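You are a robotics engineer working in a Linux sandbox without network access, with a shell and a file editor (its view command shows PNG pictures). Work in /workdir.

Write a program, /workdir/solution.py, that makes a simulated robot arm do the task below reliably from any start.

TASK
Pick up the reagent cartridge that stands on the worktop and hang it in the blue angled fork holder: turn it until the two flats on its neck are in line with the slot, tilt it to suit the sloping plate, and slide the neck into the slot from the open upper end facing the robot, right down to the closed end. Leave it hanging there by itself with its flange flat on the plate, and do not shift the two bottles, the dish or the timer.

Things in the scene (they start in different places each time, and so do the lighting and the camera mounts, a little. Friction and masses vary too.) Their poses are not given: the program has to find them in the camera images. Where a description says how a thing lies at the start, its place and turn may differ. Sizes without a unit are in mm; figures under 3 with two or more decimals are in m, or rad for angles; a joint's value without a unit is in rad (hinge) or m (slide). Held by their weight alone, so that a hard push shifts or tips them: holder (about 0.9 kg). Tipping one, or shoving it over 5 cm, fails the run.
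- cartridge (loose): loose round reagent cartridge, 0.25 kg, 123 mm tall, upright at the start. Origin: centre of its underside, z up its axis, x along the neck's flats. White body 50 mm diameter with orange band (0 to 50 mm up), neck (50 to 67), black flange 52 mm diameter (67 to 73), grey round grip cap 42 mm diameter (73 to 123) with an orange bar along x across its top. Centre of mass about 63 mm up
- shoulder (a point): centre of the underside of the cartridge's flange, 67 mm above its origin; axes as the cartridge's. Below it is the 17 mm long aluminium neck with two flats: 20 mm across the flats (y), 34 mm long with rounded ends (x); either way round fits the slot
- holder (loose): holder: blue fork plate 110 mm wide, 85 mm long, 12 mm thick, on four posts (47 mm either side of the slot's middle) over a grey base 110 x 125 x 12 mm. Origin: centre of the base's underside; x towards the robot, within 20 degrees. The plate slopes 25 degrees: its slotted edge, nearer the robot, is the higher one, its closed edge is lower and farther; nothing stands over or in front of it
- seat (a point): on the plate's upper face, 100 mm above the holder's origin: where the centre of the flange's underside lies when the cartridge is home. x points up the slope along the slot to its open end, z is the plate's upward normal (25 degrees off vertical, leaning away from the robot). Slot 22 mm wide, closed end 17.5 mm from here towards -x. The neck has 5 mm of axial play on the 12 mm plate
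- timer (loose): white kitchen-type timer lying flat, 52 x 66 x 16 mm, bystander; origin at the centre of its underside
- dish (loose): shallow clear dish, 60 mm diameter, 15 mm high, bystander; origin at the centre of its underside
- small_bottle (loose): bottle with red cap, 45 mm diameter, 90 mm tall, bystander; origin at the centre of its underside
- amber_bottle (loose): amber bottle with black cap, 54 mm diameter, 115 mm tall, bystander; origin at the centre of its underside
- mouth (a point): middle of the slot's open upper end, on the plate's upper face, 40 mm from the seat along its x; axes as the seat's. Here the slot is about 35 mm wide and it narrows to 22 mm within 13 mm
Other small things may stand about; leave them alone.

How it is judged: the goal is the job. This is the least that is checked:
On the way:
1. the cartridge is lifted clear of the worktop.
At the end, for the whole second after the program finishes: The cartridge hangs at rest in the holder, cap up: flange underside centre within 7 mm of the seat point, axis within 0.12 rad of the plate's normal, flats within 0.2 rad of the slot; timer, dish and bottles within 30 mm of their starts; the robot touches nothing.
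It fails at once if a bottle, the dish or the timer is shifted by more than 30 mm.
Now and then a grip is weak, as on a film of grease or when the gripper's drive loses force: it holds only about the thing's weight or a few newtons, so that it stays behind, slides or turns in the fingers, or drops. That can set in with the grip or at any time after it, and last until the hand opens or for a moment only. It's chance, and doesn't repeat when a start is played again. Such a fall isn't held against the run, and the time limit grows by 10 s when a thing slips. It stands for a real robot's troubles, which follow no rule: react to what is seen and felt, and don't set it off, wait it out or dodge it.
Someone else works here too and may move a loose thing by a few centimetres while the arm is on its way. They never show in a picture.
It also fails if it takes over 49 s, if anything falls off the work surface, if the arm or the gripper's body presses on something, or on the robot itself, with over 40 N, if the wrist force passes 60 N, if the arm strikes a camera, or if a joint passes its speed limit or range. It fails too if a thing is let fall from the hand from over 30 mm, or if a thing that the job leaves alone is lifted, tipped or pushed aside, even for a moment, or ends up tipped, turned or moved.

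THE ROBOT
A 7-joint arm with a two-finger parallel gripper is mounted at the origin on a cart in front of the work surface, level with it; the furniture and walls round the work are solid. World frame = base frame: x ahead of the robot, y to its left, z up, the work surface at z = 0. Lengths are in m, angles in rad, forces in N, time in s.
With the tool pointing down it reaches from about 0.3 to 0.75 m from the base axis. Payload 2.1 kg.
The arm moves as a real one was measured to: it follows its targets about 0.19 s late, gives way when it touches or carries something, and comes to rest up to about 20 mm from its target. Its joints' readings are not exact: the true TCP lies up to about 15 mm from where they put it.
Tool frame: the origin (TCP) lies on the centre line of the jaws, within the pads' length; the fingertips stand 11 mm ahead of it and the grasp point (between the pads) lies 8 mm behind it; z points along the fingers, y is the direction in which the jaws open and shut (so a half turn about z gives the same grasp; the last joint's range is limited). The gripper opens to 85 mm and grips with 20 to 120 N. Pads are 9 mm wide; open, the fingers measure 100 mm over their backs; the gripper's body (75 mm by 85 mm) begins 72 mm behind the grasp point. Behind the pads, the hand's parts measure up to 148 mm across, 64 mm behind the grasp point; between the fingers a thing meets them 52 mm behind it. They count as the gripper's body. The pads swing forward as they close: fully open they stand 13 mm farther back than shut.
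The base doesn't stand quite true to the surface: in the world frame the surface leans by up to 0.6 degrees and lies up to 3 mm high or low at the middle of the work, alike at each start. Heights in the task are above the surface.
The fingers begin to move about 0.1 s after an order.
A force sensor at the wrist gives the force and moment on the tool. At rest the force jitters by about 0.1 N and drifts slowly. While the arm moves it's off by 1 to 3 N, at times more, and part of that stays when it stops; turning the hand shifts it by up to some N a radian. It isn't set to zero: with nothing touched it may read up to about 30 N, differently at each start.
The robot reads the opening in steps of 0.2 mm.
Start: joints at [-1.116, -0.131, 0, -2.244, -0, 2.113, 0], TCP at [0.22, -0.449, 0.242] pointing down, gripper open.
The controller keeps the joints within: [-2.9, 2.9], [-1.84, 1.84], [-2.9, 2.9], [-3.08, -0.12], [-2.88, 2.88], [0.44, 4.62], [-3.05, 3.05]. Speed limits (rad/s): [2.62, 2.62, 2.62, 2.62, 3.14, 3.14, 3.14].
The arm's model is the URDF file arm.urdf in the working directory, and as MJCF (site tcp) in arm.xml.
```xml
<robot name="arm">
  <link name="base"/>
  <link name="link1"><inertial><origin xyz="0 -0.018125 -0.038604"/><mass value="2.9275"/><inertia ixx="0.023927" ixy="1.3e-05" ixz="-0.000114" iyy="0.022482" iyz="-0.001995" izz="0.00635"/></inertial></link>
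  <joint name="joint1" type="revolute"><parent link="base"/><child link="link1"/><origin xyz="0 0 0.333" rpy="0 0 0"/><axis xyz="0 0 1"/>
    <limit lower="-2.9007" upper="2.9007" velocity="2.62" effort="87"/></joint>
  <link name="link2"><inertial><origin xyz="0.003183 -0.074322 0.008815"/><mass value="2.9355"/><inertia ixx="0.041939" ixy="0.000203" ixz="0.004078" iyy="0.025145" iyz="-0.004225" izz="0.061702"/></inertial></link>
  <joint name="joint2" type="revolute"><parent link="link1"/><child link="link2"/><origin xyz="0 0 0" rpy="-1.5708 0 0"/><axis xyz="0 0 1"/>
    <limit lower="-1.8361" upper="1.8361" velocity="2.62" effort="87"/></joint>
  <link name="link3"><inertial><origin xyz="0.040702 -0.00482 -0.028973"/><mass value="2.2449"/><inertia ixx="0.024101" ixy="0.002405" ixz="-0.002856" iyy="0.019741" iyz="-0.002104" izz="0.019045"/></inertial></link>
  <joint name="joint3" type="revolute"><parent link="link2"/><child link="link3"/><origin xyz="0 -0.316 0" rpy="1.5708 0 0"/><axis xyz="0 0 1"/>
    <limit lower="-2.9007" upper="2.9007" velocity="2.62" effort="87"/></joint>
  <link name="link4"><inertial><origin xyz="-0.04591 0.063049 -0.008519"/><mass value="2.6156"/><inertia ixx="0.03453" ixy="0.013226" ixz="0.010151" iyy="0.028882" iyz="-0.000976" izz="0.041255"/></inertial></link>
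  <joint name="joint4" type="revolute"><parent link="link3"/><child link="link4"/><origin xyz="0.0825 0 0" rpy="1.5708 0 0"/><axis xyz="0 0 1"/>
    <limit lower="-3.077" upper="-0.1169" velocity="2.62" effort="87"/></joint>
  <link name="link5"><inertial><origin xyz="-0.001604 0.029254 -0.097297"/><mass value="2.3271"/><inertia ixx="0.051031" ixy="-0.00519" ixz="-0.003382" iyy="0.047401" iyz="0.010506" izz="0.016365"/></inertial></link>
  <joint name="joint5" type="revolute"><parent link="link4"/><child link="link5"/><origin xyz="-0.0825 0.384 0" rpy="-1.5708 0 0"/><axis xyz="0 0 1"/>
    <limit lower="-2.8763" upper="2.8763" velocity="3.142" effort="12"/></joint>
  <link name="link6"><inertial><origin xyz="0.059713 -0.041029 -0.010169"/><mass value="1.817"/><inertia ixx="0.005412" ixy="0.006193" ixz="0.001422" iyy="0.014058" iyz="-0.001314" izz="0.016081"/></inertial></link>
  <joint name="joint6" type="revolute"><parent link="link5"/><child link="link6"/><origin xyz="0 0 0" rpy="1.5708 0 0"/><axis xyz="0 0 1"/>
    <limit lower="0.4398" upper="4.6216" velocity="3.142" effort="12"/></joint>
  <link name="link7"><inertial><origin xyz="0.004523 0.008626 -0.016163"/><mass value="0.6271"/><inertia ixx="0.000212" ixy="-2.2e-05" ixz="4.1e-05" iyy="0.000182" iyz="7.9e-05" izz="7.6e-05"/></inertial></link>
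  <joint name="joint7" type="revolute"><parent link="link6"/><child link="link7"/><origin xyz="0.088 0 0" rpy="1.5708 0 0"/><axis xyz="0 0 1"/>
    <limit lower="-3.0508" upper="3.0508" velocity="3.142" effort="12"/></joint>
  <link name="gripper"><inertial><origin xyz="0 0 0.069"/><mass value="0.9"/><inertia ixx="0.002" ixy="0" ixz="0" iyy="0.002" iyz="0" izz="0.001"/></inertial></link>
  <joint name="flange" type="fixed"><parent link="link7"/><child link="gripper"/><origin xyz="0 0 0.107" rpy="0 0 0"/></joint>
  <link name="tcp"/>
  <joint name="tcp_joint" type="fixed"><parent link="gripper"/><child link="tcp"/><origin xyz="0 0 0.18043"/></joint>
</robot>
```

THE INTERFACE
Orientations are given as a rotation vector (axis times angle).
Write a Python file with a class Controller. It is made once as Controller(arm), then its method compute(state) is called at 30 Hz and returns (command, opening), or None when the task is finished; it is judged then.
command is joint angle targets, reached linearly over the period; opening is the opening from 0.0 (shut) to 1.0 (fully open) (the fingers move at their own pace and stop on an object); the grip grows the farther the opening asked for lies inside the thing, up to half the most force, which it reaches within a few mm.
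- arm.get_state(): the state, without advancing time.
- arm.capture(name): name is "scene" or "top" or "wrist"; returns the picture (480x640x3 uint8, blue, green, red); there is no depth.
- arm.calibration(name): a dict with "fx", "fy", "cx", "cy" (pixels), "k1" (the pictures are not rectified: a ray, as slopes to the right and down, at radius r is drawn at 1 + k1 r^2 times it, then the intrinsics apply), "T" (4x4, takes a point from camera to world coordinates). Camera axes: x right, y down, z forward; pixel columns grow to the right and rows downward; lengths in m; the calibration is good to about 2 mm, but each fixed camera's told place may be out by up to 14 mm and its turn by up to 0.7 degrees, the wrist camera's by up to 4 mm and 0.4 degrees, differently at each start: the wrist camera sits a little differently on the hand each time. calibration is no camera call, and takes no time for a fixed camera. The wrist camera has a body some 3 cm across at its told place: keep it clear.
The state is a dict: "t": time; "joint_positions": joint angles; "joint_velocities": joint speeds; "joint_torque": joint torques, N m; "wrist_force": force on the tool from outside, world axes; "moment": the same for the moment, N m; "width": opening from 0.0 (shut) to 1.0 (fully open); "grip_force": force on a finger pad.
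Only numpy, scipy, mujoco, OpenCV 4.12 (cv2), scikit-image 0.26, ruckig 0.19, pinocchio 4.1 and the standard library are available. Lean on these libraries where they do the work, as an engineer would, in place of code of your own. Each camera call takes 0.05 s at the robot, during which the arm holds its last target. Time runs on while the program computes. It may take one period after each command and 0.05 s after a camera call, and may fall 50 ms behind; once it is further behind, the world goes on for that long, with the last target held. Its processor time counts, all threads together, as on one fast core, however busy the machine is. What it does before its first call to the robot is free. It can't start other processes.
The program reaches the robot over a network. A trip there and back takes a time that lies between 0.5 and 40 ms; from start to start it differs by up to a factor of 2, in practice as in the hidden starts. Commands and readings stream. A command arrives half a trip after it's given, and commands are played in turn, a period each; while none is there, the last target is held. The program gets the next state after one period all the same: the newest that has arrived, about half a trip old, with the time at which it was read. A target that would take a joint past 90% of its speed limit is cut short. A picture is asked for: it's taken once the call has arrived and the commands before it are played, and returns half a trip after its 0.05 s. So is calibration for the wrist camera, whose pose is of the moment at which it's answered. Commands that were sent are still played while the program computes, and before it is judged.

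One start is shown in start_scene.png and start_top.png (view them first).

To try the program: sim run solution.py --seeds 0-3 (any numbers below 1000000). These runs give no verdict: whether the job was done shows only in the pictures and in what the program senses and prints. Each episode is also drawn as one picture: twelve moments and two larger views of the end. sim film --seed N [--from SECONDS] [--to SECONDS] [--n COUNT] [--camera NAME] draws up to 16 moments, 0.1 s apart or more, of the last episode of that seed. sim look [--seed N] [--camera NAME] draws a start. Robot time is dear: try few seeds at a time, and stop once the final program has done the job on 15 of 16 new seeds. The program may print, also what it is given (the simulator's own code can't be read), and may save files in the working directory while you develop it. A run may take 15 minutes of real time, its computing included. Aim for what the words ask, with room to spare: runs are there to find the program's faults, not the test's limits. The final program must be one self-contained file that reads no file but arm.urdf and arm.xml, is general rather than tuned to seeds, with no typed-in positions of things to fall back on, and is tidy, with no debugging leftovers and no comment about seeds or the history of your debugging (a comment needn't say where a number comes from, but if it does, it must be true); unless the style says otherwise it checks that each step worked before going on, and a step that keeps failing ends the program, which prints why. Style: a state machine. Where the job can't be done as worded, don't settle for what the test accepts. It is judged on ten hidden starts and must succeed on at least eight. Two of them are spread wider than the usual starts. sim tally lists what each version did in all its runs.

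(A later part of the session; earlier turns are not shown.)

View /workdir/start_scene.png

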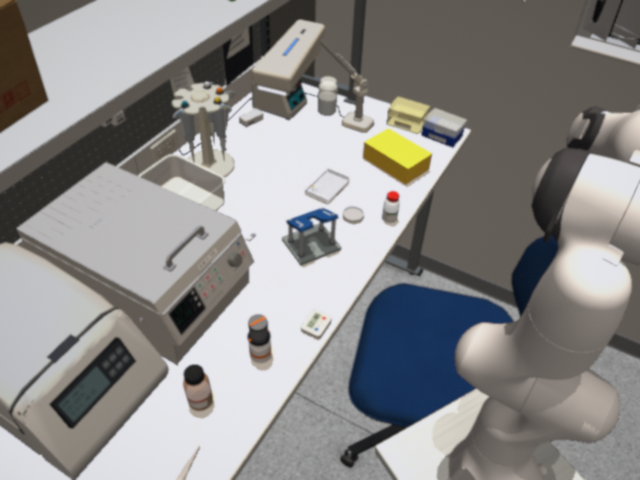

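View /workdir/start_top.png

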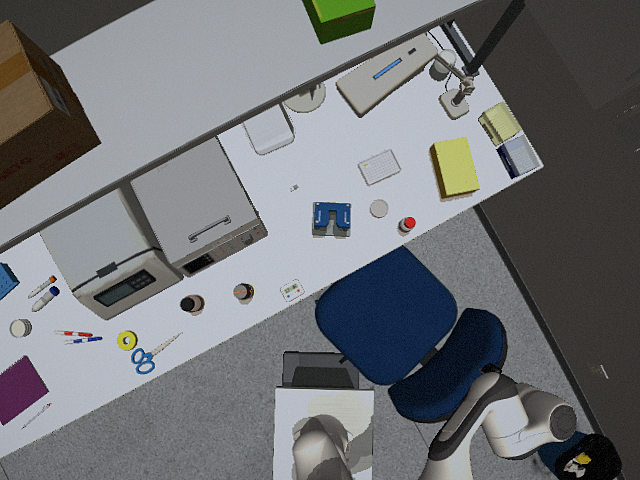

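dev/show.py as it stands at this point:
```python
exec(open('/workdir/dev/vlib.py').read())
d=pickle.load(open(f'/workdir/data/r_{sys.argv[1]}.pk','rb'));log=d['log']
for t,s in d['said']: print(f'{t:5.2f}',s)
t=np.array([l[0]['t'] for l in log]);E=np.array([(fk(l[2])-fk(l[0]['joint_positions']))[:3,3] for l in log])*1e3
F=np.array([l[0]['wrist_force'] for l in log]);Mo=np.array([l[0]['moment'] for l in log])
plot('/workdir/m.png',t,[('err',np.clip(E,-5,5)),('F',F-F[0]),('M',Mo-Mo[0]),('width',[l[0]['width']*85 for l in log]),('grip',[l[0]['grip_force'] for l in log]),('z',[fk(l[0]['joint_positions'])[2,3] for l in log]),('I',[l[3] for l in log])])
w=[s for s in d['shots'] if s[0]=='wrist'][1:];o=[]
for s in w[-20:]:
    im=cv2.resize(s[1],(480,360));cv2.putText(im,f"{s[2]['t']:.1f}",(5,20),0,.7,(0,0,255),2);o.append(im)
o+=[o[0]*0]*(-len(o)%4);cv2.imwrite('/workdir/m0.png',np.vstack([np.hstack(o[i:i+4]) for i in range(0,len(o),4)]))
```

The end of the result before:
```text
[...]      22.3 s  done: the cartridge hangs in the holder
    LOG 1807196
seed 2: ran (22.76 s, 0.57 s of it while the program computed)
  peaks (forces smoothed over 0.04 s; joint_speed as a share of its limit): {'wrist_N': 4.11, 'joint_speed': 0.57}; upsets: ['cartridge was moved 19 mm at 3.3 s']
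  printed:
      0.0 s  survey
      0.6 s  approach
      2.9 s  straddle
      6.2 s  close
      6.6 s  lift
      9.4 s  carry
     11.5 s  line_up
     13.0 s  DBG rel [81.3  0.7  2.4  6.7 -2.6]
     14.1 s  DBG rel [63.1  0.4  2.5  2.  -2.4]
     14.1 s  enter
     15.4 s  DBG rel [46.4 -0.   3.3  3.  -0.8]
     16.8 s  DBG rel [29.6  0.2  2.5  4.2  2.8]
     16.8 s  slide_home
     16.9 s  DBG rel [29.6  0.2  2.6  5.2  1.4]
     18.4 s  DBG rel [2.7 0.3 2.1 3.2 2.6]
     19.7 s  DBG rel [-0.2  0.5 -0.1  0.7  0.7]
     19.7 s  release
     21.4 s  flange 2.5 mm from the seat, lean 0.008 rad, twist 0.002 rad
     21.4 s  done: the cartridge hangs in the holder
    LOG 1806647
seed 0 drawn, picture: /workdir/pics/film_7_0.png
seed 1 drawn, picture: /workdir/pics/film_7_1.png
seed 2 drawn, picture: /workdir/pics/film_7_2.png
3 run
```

```bash
cd /workdir; python dev/show.py 1806647 | tail -32
```

View /workdir/m.png

View /workdir/m0.png

View /workdir/pics/film_7_2.png

```text
13.00 DBG rel [81.3  0.7  2.4  6.7 -2.6]
14.08 DBG cart 0.89 141
14.08 DBG grip [ 0.1 -0.6 91.8] 0.23
14.08 DBG seat 1.00 210 [626.2  92.9 107.5]
14.08 DBG rel [63.1  0.4  2.5  2.  -2.4]
14.08 enter
15.43 DBG cart 0.93 120
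15.43 DBG grip [ 0.1 -0.7 91.6] 0.15
15.43 DBG seat 1.00 187 [626.   93.1 107.3]
15.43 DBG rel [46.4 -0.   3.3  3.  -0.8]
16.78 DBG cart 1.00 120
16.78 DBG grip [ 0.2 -0.7 91.7] 0.23
16.78 DBG seat 1.00 164 [626.   93.4 107.1]
16.78 DBG rel [29.6  0.2  2.5  4.2  2.8]
16.78 slide_home
16.87 DBG cart 1.00 120
16.87 DBG grip [ 0.2 -0.7 91.6] 0.26
16.87 DBG seat 1.00 164 [626.   93.5 107. ]
16.87 DBG rel [29.6  0.2  2.6  5.2  1.4]
18.42 DBG cart 0.97 120
18.42 DBG grip [ 0.2 -0.7 91.7] 0.33
18.42 DBG seat 1.00 137 [625.9  94.  106.6]
18.42 DBG rel [2.7 0.3 2.1 3.2 2.6]
19.67 DBG cart 0.98 120
19.67 DBG grip [ 0.2 -0.7 91.6] 0.34
19.67 DBG seat 1.00 138 [625.9  94.1 106.5]
19.67 DBG rel [-0.2  0.5 -0.1  0.7  0.7]
19.67 release
21.38 DBG cart 0.98 128
21.38 DBG seat 1.00 202 [626.5  92.7 106.1]
21.38 flange 2.5 mm from the seat, lean 0.008 rad, twist 0.002 rad
21.38 done: the cartridge hangs in the holder
```

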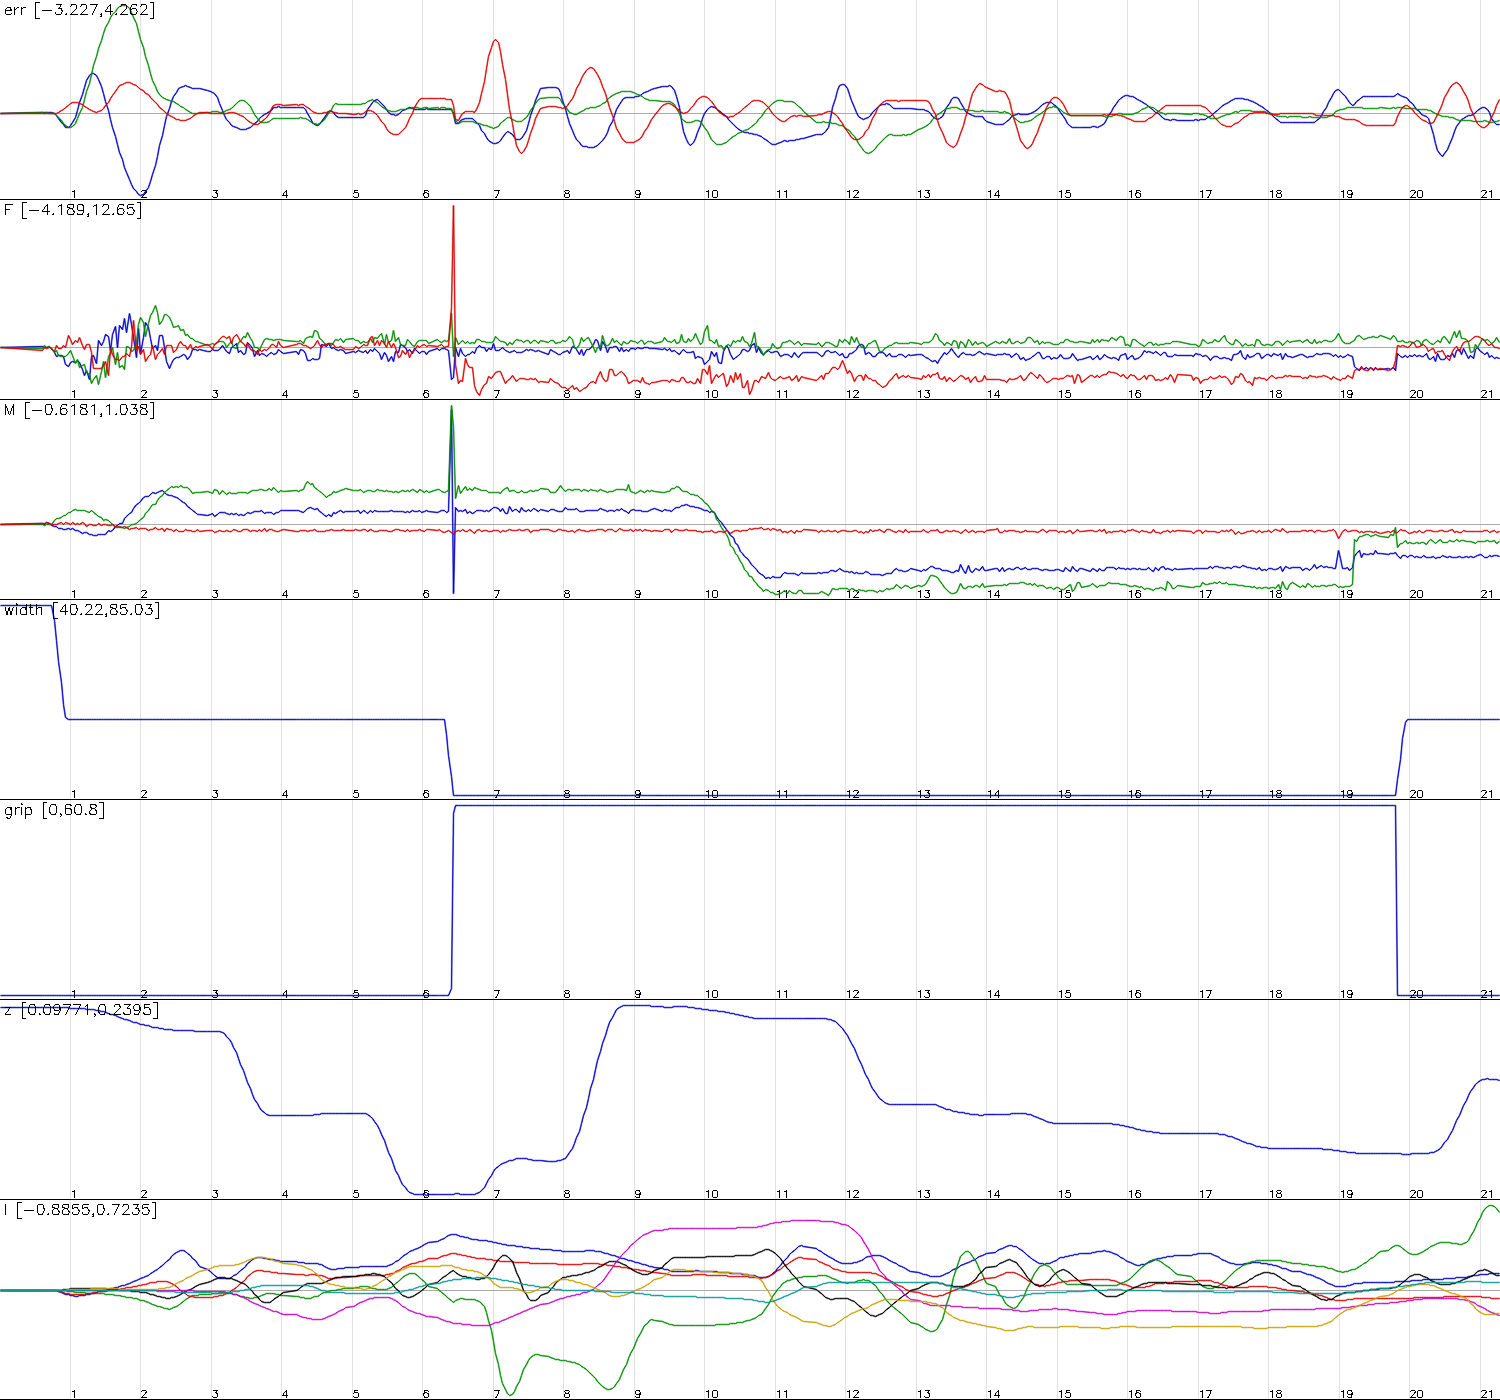

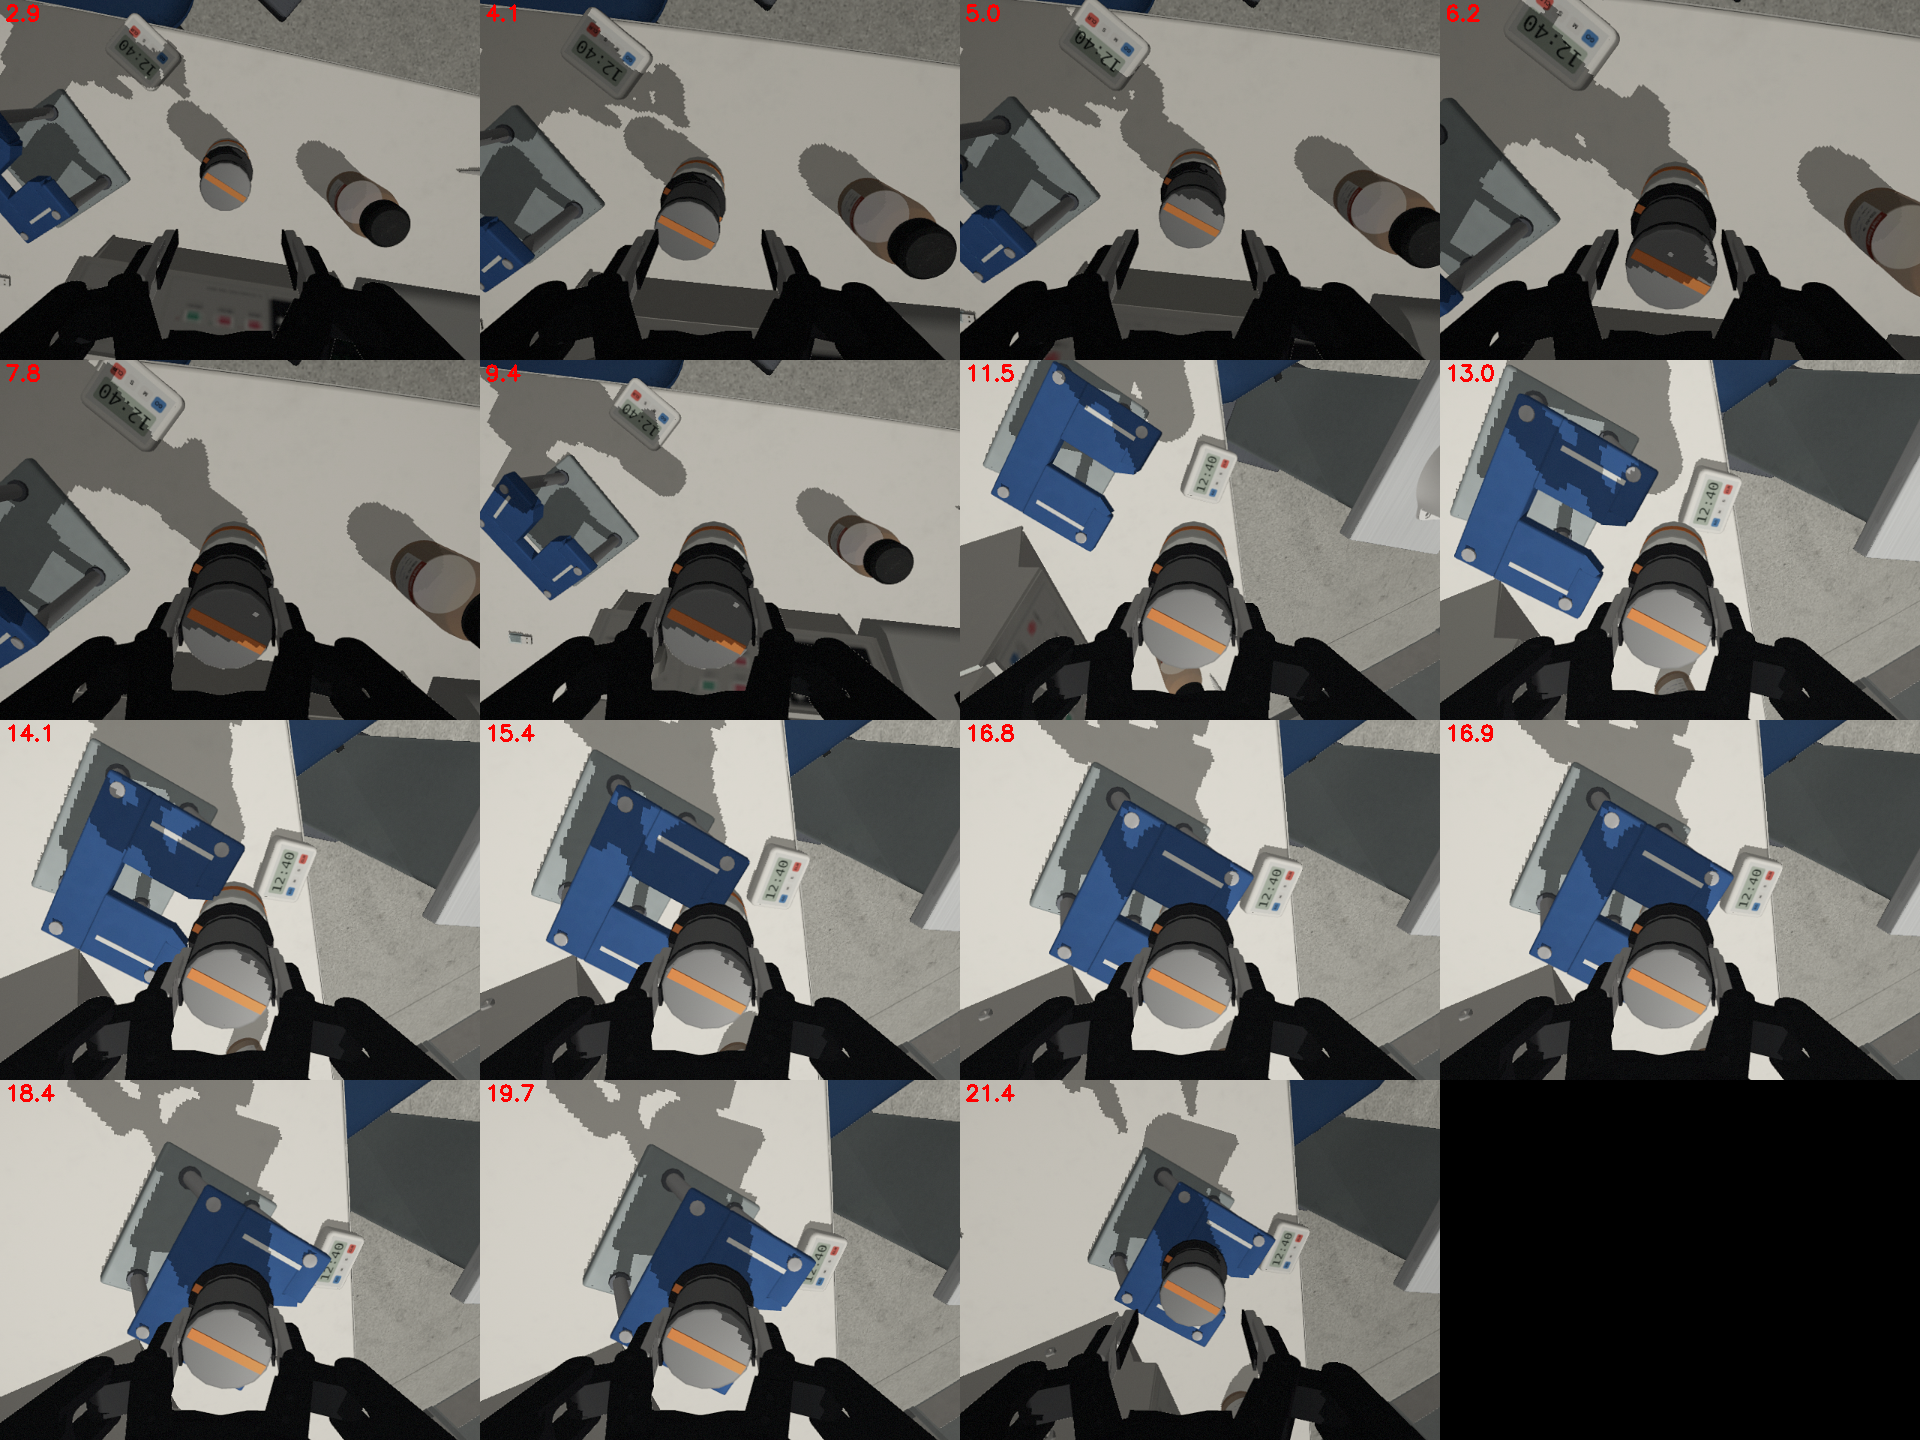

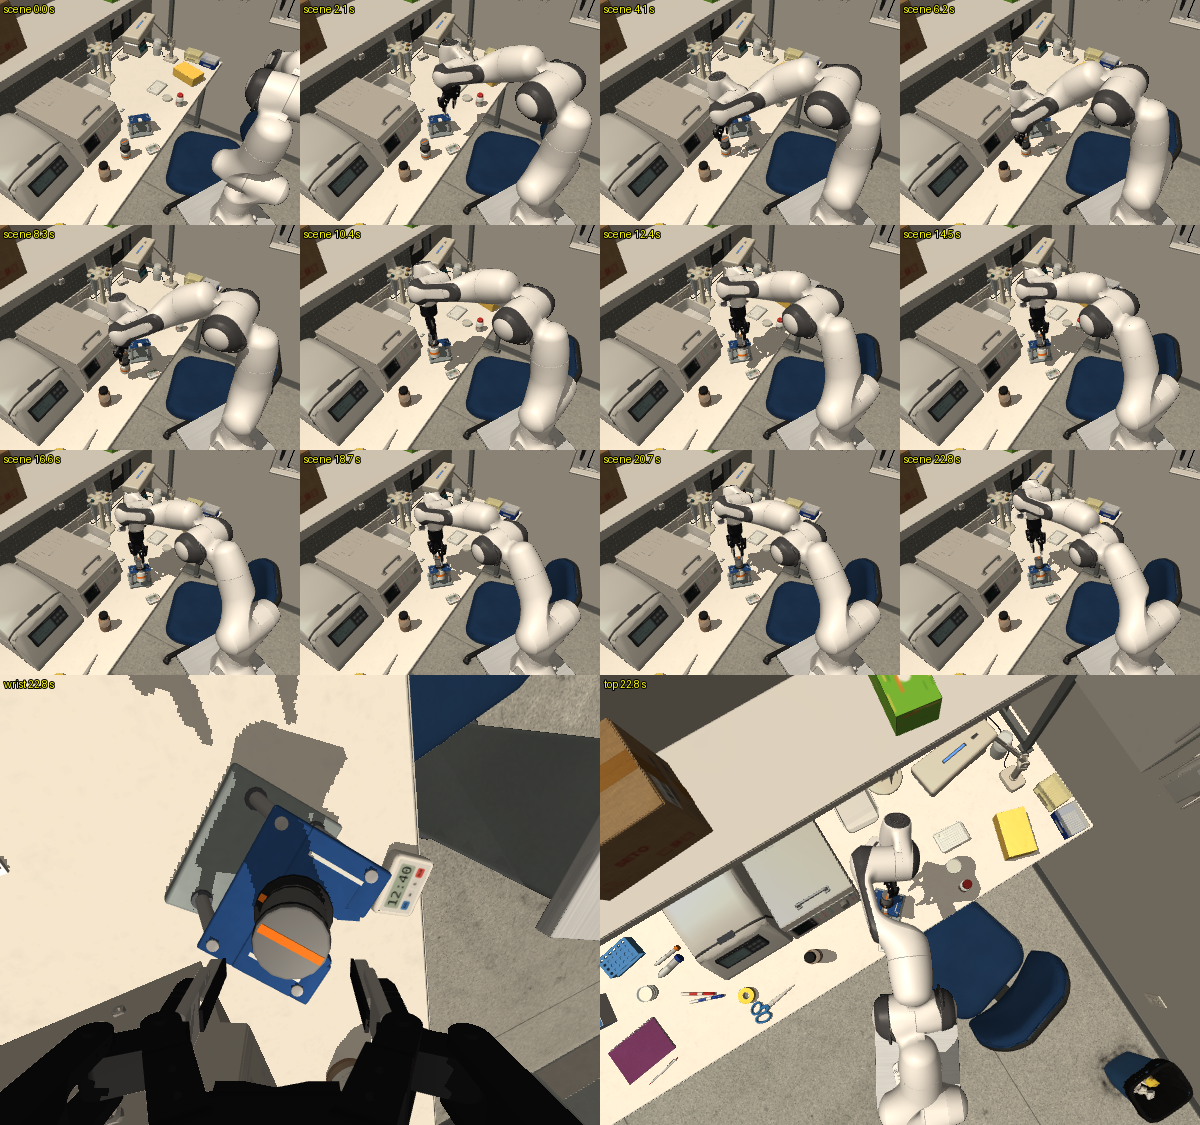

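```bash
cd /workdir; cat > dev/c7.py <<'E'
exec(open('dev/vlib.py').read())
for n in sys.argv[1:]:
    for k,v in replay(n)[-2:]:
        k.cartridge=k.track_cartridge(v,k.cartridge);k.find_seat(v);print(n,np.array(k.offsets())*1e3)
kin=Kinematics()
for yaw in (-20,0,20):
  for r in np.arange(.62,.78,.02):
    T=hand_on(seat_pose((r,0,.108),np.pi+np.radians(yaw))@pose(-SHOULDER*UP),np.radians(-60),GRIP_HEIGHT)
    q=kin.solve(T,np.r_[0,.1,0,-2,0,2.1,-2.1]);print(yaw,round(r,2),q)
E
python dev/c7.py 1806903 1807196 1806647
```

```text
1806903 [-0.21  0.69  0.17  0.69  0.46]
1806903 [-0.15  0.61 -1.83  9.28 -0.74]
1807196 [-0.42 -0.33 -0.38  0.99 -1.04]
1807196 [-0.4  -0.42 -1.64 16.4   2.23]
1806647 [-0.22  0.52 -0.11  0.64  0.67]
1806647 [-0.11  0.33 -2.46  8.23  2.24]
-20 0.62 [-0.06  0.77  0.   -1.2   0.12  1.55 -1.83]
-20 0.64 [-0.06  0.87  0.   -1.02  0.12  1.48 -1.82]
-20 0.66 [-0.06  1.02  0.   -0.76  0.12  1.36 -1.81]
-20 0.68 None
-20 0.7 None
-20 0.72 None
-20 0.74 None
-20 0.76 None
-20 0.78 None
0 0.62 [ 0.    0.81  0.   -1.14 -0.    1.51 -2.09]
0 0.64 [ 0.    0.92  0.   -0.94 -0.    1.42 -2.09]
0 0.66 [ 0.    1.16  0.   -0.51 -0.    1.23 -2.09]
0 0.68 None
0 0.7 None
0 0.72 None
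0 0.74 None
0 0.76 None
0 0.78 None
20 0.62 [ 0.06  0.77  0.   -1.2  -0.12  1.55 -2.36]
20 0.64 [ 0.06  0.87  0.   -1.02 -0.12  1.48 -2.37]
20 0.66 [ 0.06  1.02  0.   -0.76 -0.12  1.36 -2.38]
20 0.68 None
20 0.7 None
20 0.72 None
20 0.74 None
20 0.76 None
20 0.78 None
```

```bash
cd /workdir; for s in $(seq 50 99); do p=$(sim look --seed $s --camera top | cut -d' ' -f2); mv $p data/t/$s.png; done
cat > dev/c8.py <<'E'
exec(open('dev/vlib.py').read())
sh=pickle.load(open(sorted(glob.glob('data/p1*'))[1],'rb'))[1][2];cal=sh[2]
sift=cv2.SIFT_create();g=lambda im:cv2.equalizeHist(cv2.cvtColor(im,cv2.COLOR_BGR2GRAY))
m=np.zeros((480,640),np.uint8);cv2.fillPoly(m,[np.array([(0,260),(240,130),(440,40),(550,170),(0,460)])],1)
k0,d0=sift.detectAndCompute(g(sh[1]),m);rows=[]
for f in sorted(glob.glob('data/t/*'),key=lambda f:int(f[7:-4])):
    im=cv2.imread(f);k,d=sift.detectAndCompute(g(im),None);ms=[a for a,b in cv2.BFMatcher().knnMatch(d0,d,2) if a.distance<.8*b.distance]
    H,inl=cv2.findHomography(np.float32([k[a.trainIdx].pt for a in ms]),np.float32([k0[a.queryIdx].pt for a in ms]),cv2.RANSAC,2.5)
    w=cv2.warpPerspective(im,H,(640,480));v=View(w,cal);DBG.clear()
    B=search_bars(v,pose((.4,0,HEIGHT)),.65,in_reach)[0];S=search_plate(v,np.array([*v.T[:2,3],.1]),.6,in_reach);N=tall_neighbours(v,B[:3,3])
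    n=np.array([.868,.497])
    rows.append([int(f[7:-4]),inl.sum(),*S[:2,3],np.hypot(*S[:2,3]),np.degrees(wrap(heading(S[:,0])-np.pi)),.652-S[:2,3]@n,*B[:2,3],.652-B[:2,3]@n,np.linalg.norm((S-B)[:2,3]),np.linalg.norm(N-B[:2,3],axis=1).min(initial=.2),DBG[0],DBG[-1]])
np.set_printoptions(precision=3,threshold=99999);R=np.array(rows);print(R[np.argsort(R[:,4])][np.r_[:10,-25:0]]);print(R.min(0),R.max(0));np.save('data/starts.npy',R)
for c in (9,10,11): print(c,R[np.argsort(R[:,c])[:5]][:,[0,c]].ravel())
E
python dev/c8.py
```

```text
[[ 78.     67.      0.527   0.106   0.538  10.      0.142   0.406   0.348   0.126   0.271   0.079   0.284   0.85 ]
 [ 30.     82.      0.521   0.145   0.541   0.      0.128   0.415   0.245   0.17    0.146   0.091   0.341   0.814]
 [ 71.     61.      0.383  -0.386   0.544  50.      0.511   0.551   0.183   0.082   0.594   0.2     0.287   0.292]
 [ 66.     70.      0.527   0.142   0.546   5.      0.124   0.449   0.349   0.089   0.221   0.063   0.287   0.816]
 [ 41.    104.      0.545   0.082   0.551  10.      0.138   0.396   0.297   0.161   0.262   0.115   0.368   0.612]
 [ 45.     81.      0.536   0.16    0.559  10.      0.107   0.385   0.331   0.153   0.228   0.069   0.433   0.8  ]
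 [ 34.     79.      0.563   0.088   0.57    5.      0.12    0.482   0.272   0.098   0.201   0.119   0.256   0.731]
 [ 94.     69.      0.572   0.055   0.575 -20.      0.128   0.523   0.29    0.054   0.24    0.087   0.322   0.845]
 [ 54.     74.      0.563   0.118   0.575   0.      0.105   0.422   0.27    0.151   0.207   0.123   0.229   0.792]
 [ 70.     78.      0.554   0.163   0.578  20.      0.09    0.495   0.283   0.081   0.133   0.096   0.285   0.77 ]
 [ 76.     62.      0.686   0.073   0.69   10.      0.02    0.427   0.329   0.118   0.364   0.096   0.33    0.833]
 [ 21.     57.      0.692  -0.008   0.692 -20.      0.055   0.43    0.342   0.109   0.438   0.072   0.29    0.763]
 [ 35.     68.      0.692  -0.044   0.693  20.      0.073   0.515   0.176   0.118   0.282   0.149   0.247   0.561]
 [ 37.     72.      0.692   0.064   0.695   5.      0.02    0.518   0.207   0.1     0.225   0.169   0.358   0.811]
 [ 97.     69.      0.695  -0.074   0.699  20.      0.085   0.411   0.271   0.161   0.447   0.146   0.321   0.753]
 [ 65.     72.      0.698  -0.041   0.699 -10.      0.066   0.41    0.343   0.126   0.48    0.081   0.456   0.792]
 [ 83.     68.      0.689  -0.128   0.701  -5.      0.118   0.515   0.277   0.067   0.441   0.091   0.318   0.754]
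 [ 48.     72.      0.701   0.028   0.702   5.      0.03    0.578   0.183   0.06    0.198   0.131   0.398   0.764]
 [ 51.     80.      0.704  -0.017   0.704 -10.      0.049   0.493   0.173   0.138   0.284   0.139   0.265   0.768]
 [ 86.     74.      0.698  -0.11    0.707   0.      0.101   0.419   0.231   0.174   0.441   0.173   0.303   0.633]
 [ 26.     71.      0.707   0.055   0.709   5.      0.011   0.423   0.241   0.165   0.339   0.133   0.256   0.751]
 [ 96.     59.      0.71    0.004   0.71    0.      0.034   0.49    0.17    0.142   0.275   0.137   0.312   0.72 ]
 [ 89.     65.      0.71   -0.005   0.71  -20.      0.038   0.456   0.321   0.097   0.413   0.068   0.383   0.824]
 [ 80.     74.      0.71    0.016   0.71    5.      0.028   0.463   0.201   0.15    0.309   0.2     0.341   0.811]
 [  9.     64.      0.71   -0.059   0.712  15.      0.065   0.443   0.321   0.108   0.464   0.093   0.286   0.807]
 [ 93.     78.      0.713  -0.008   0.713   0.      0.037   0.538   0.218   0.077   0.286   0.144   0.241   0.759]
 [  6.     64.      0.713  -0.017   0.713   0.      0.042   0.476   0.281   0.099   0.381   0.093   0.251   0.713]
 [ 11.     77.      0.713   0.025   0.713 -20.      0.021   0.527   0.206   0.092   0.259   0.2     0.443   0.787]
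 [ 90.     71.      0.716  -0.017   0.716   0.      0.039   0.581   0.102   0.097   0.18    0.136   0.312   0.587]
 [ 57.     79.      0.719  -0.026   0.72   -5.      0.041   0.517   0.225   0.091   0.322   0.16    0.395   0.809]
 [ 82.     69.      0.719  -0.035   0.72   20.      0.045   0.432   0.324   0.116   0.46    0.09    0.281   0.834]
 [ 50.     96.      0.719  -0.047   0.721  20.      0.051   0.437   0.33    0.109   0.471   0.09    0.352   0.825]
 [ 74.     67.      0.722  -0.026   0.723   5.      0.038   0.499   0.333   0.053   0.423   0.062   0.436   0.769]
 [ 62.     71.      0.722  -0.038   0.723  -5.      0.044   0.417   0.36    0.111   0.502   0.079   0.358   0.801]
 [ 60.     80.      0.725  -0.047   0.727  20.      0.046   0.476   0.271   0.104   0.404   0.119   0.323   0.707]]
[  2.     42.      0.383  -0.386   0.538 -20.      0.011   0.343   0.085   0.051   0.121   0.059   0.229   0.292] [ 99.    104.      0.725   0.163   0.727  50.      0.511   0.586   0.374   0.181   0.594   0.2     0.517   0.854]
9 [ 4.     0.051 74.     0.053 94.     0.054 48.     0.06  69.     0.06 ]
10 [59.     0.121 70.     0.133 68.     0.145 30.     0.146 28.     0.159]
11 [55.     0.059  4.     0.06  36.     0.06  74.     0.062 66.     0.063]
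```

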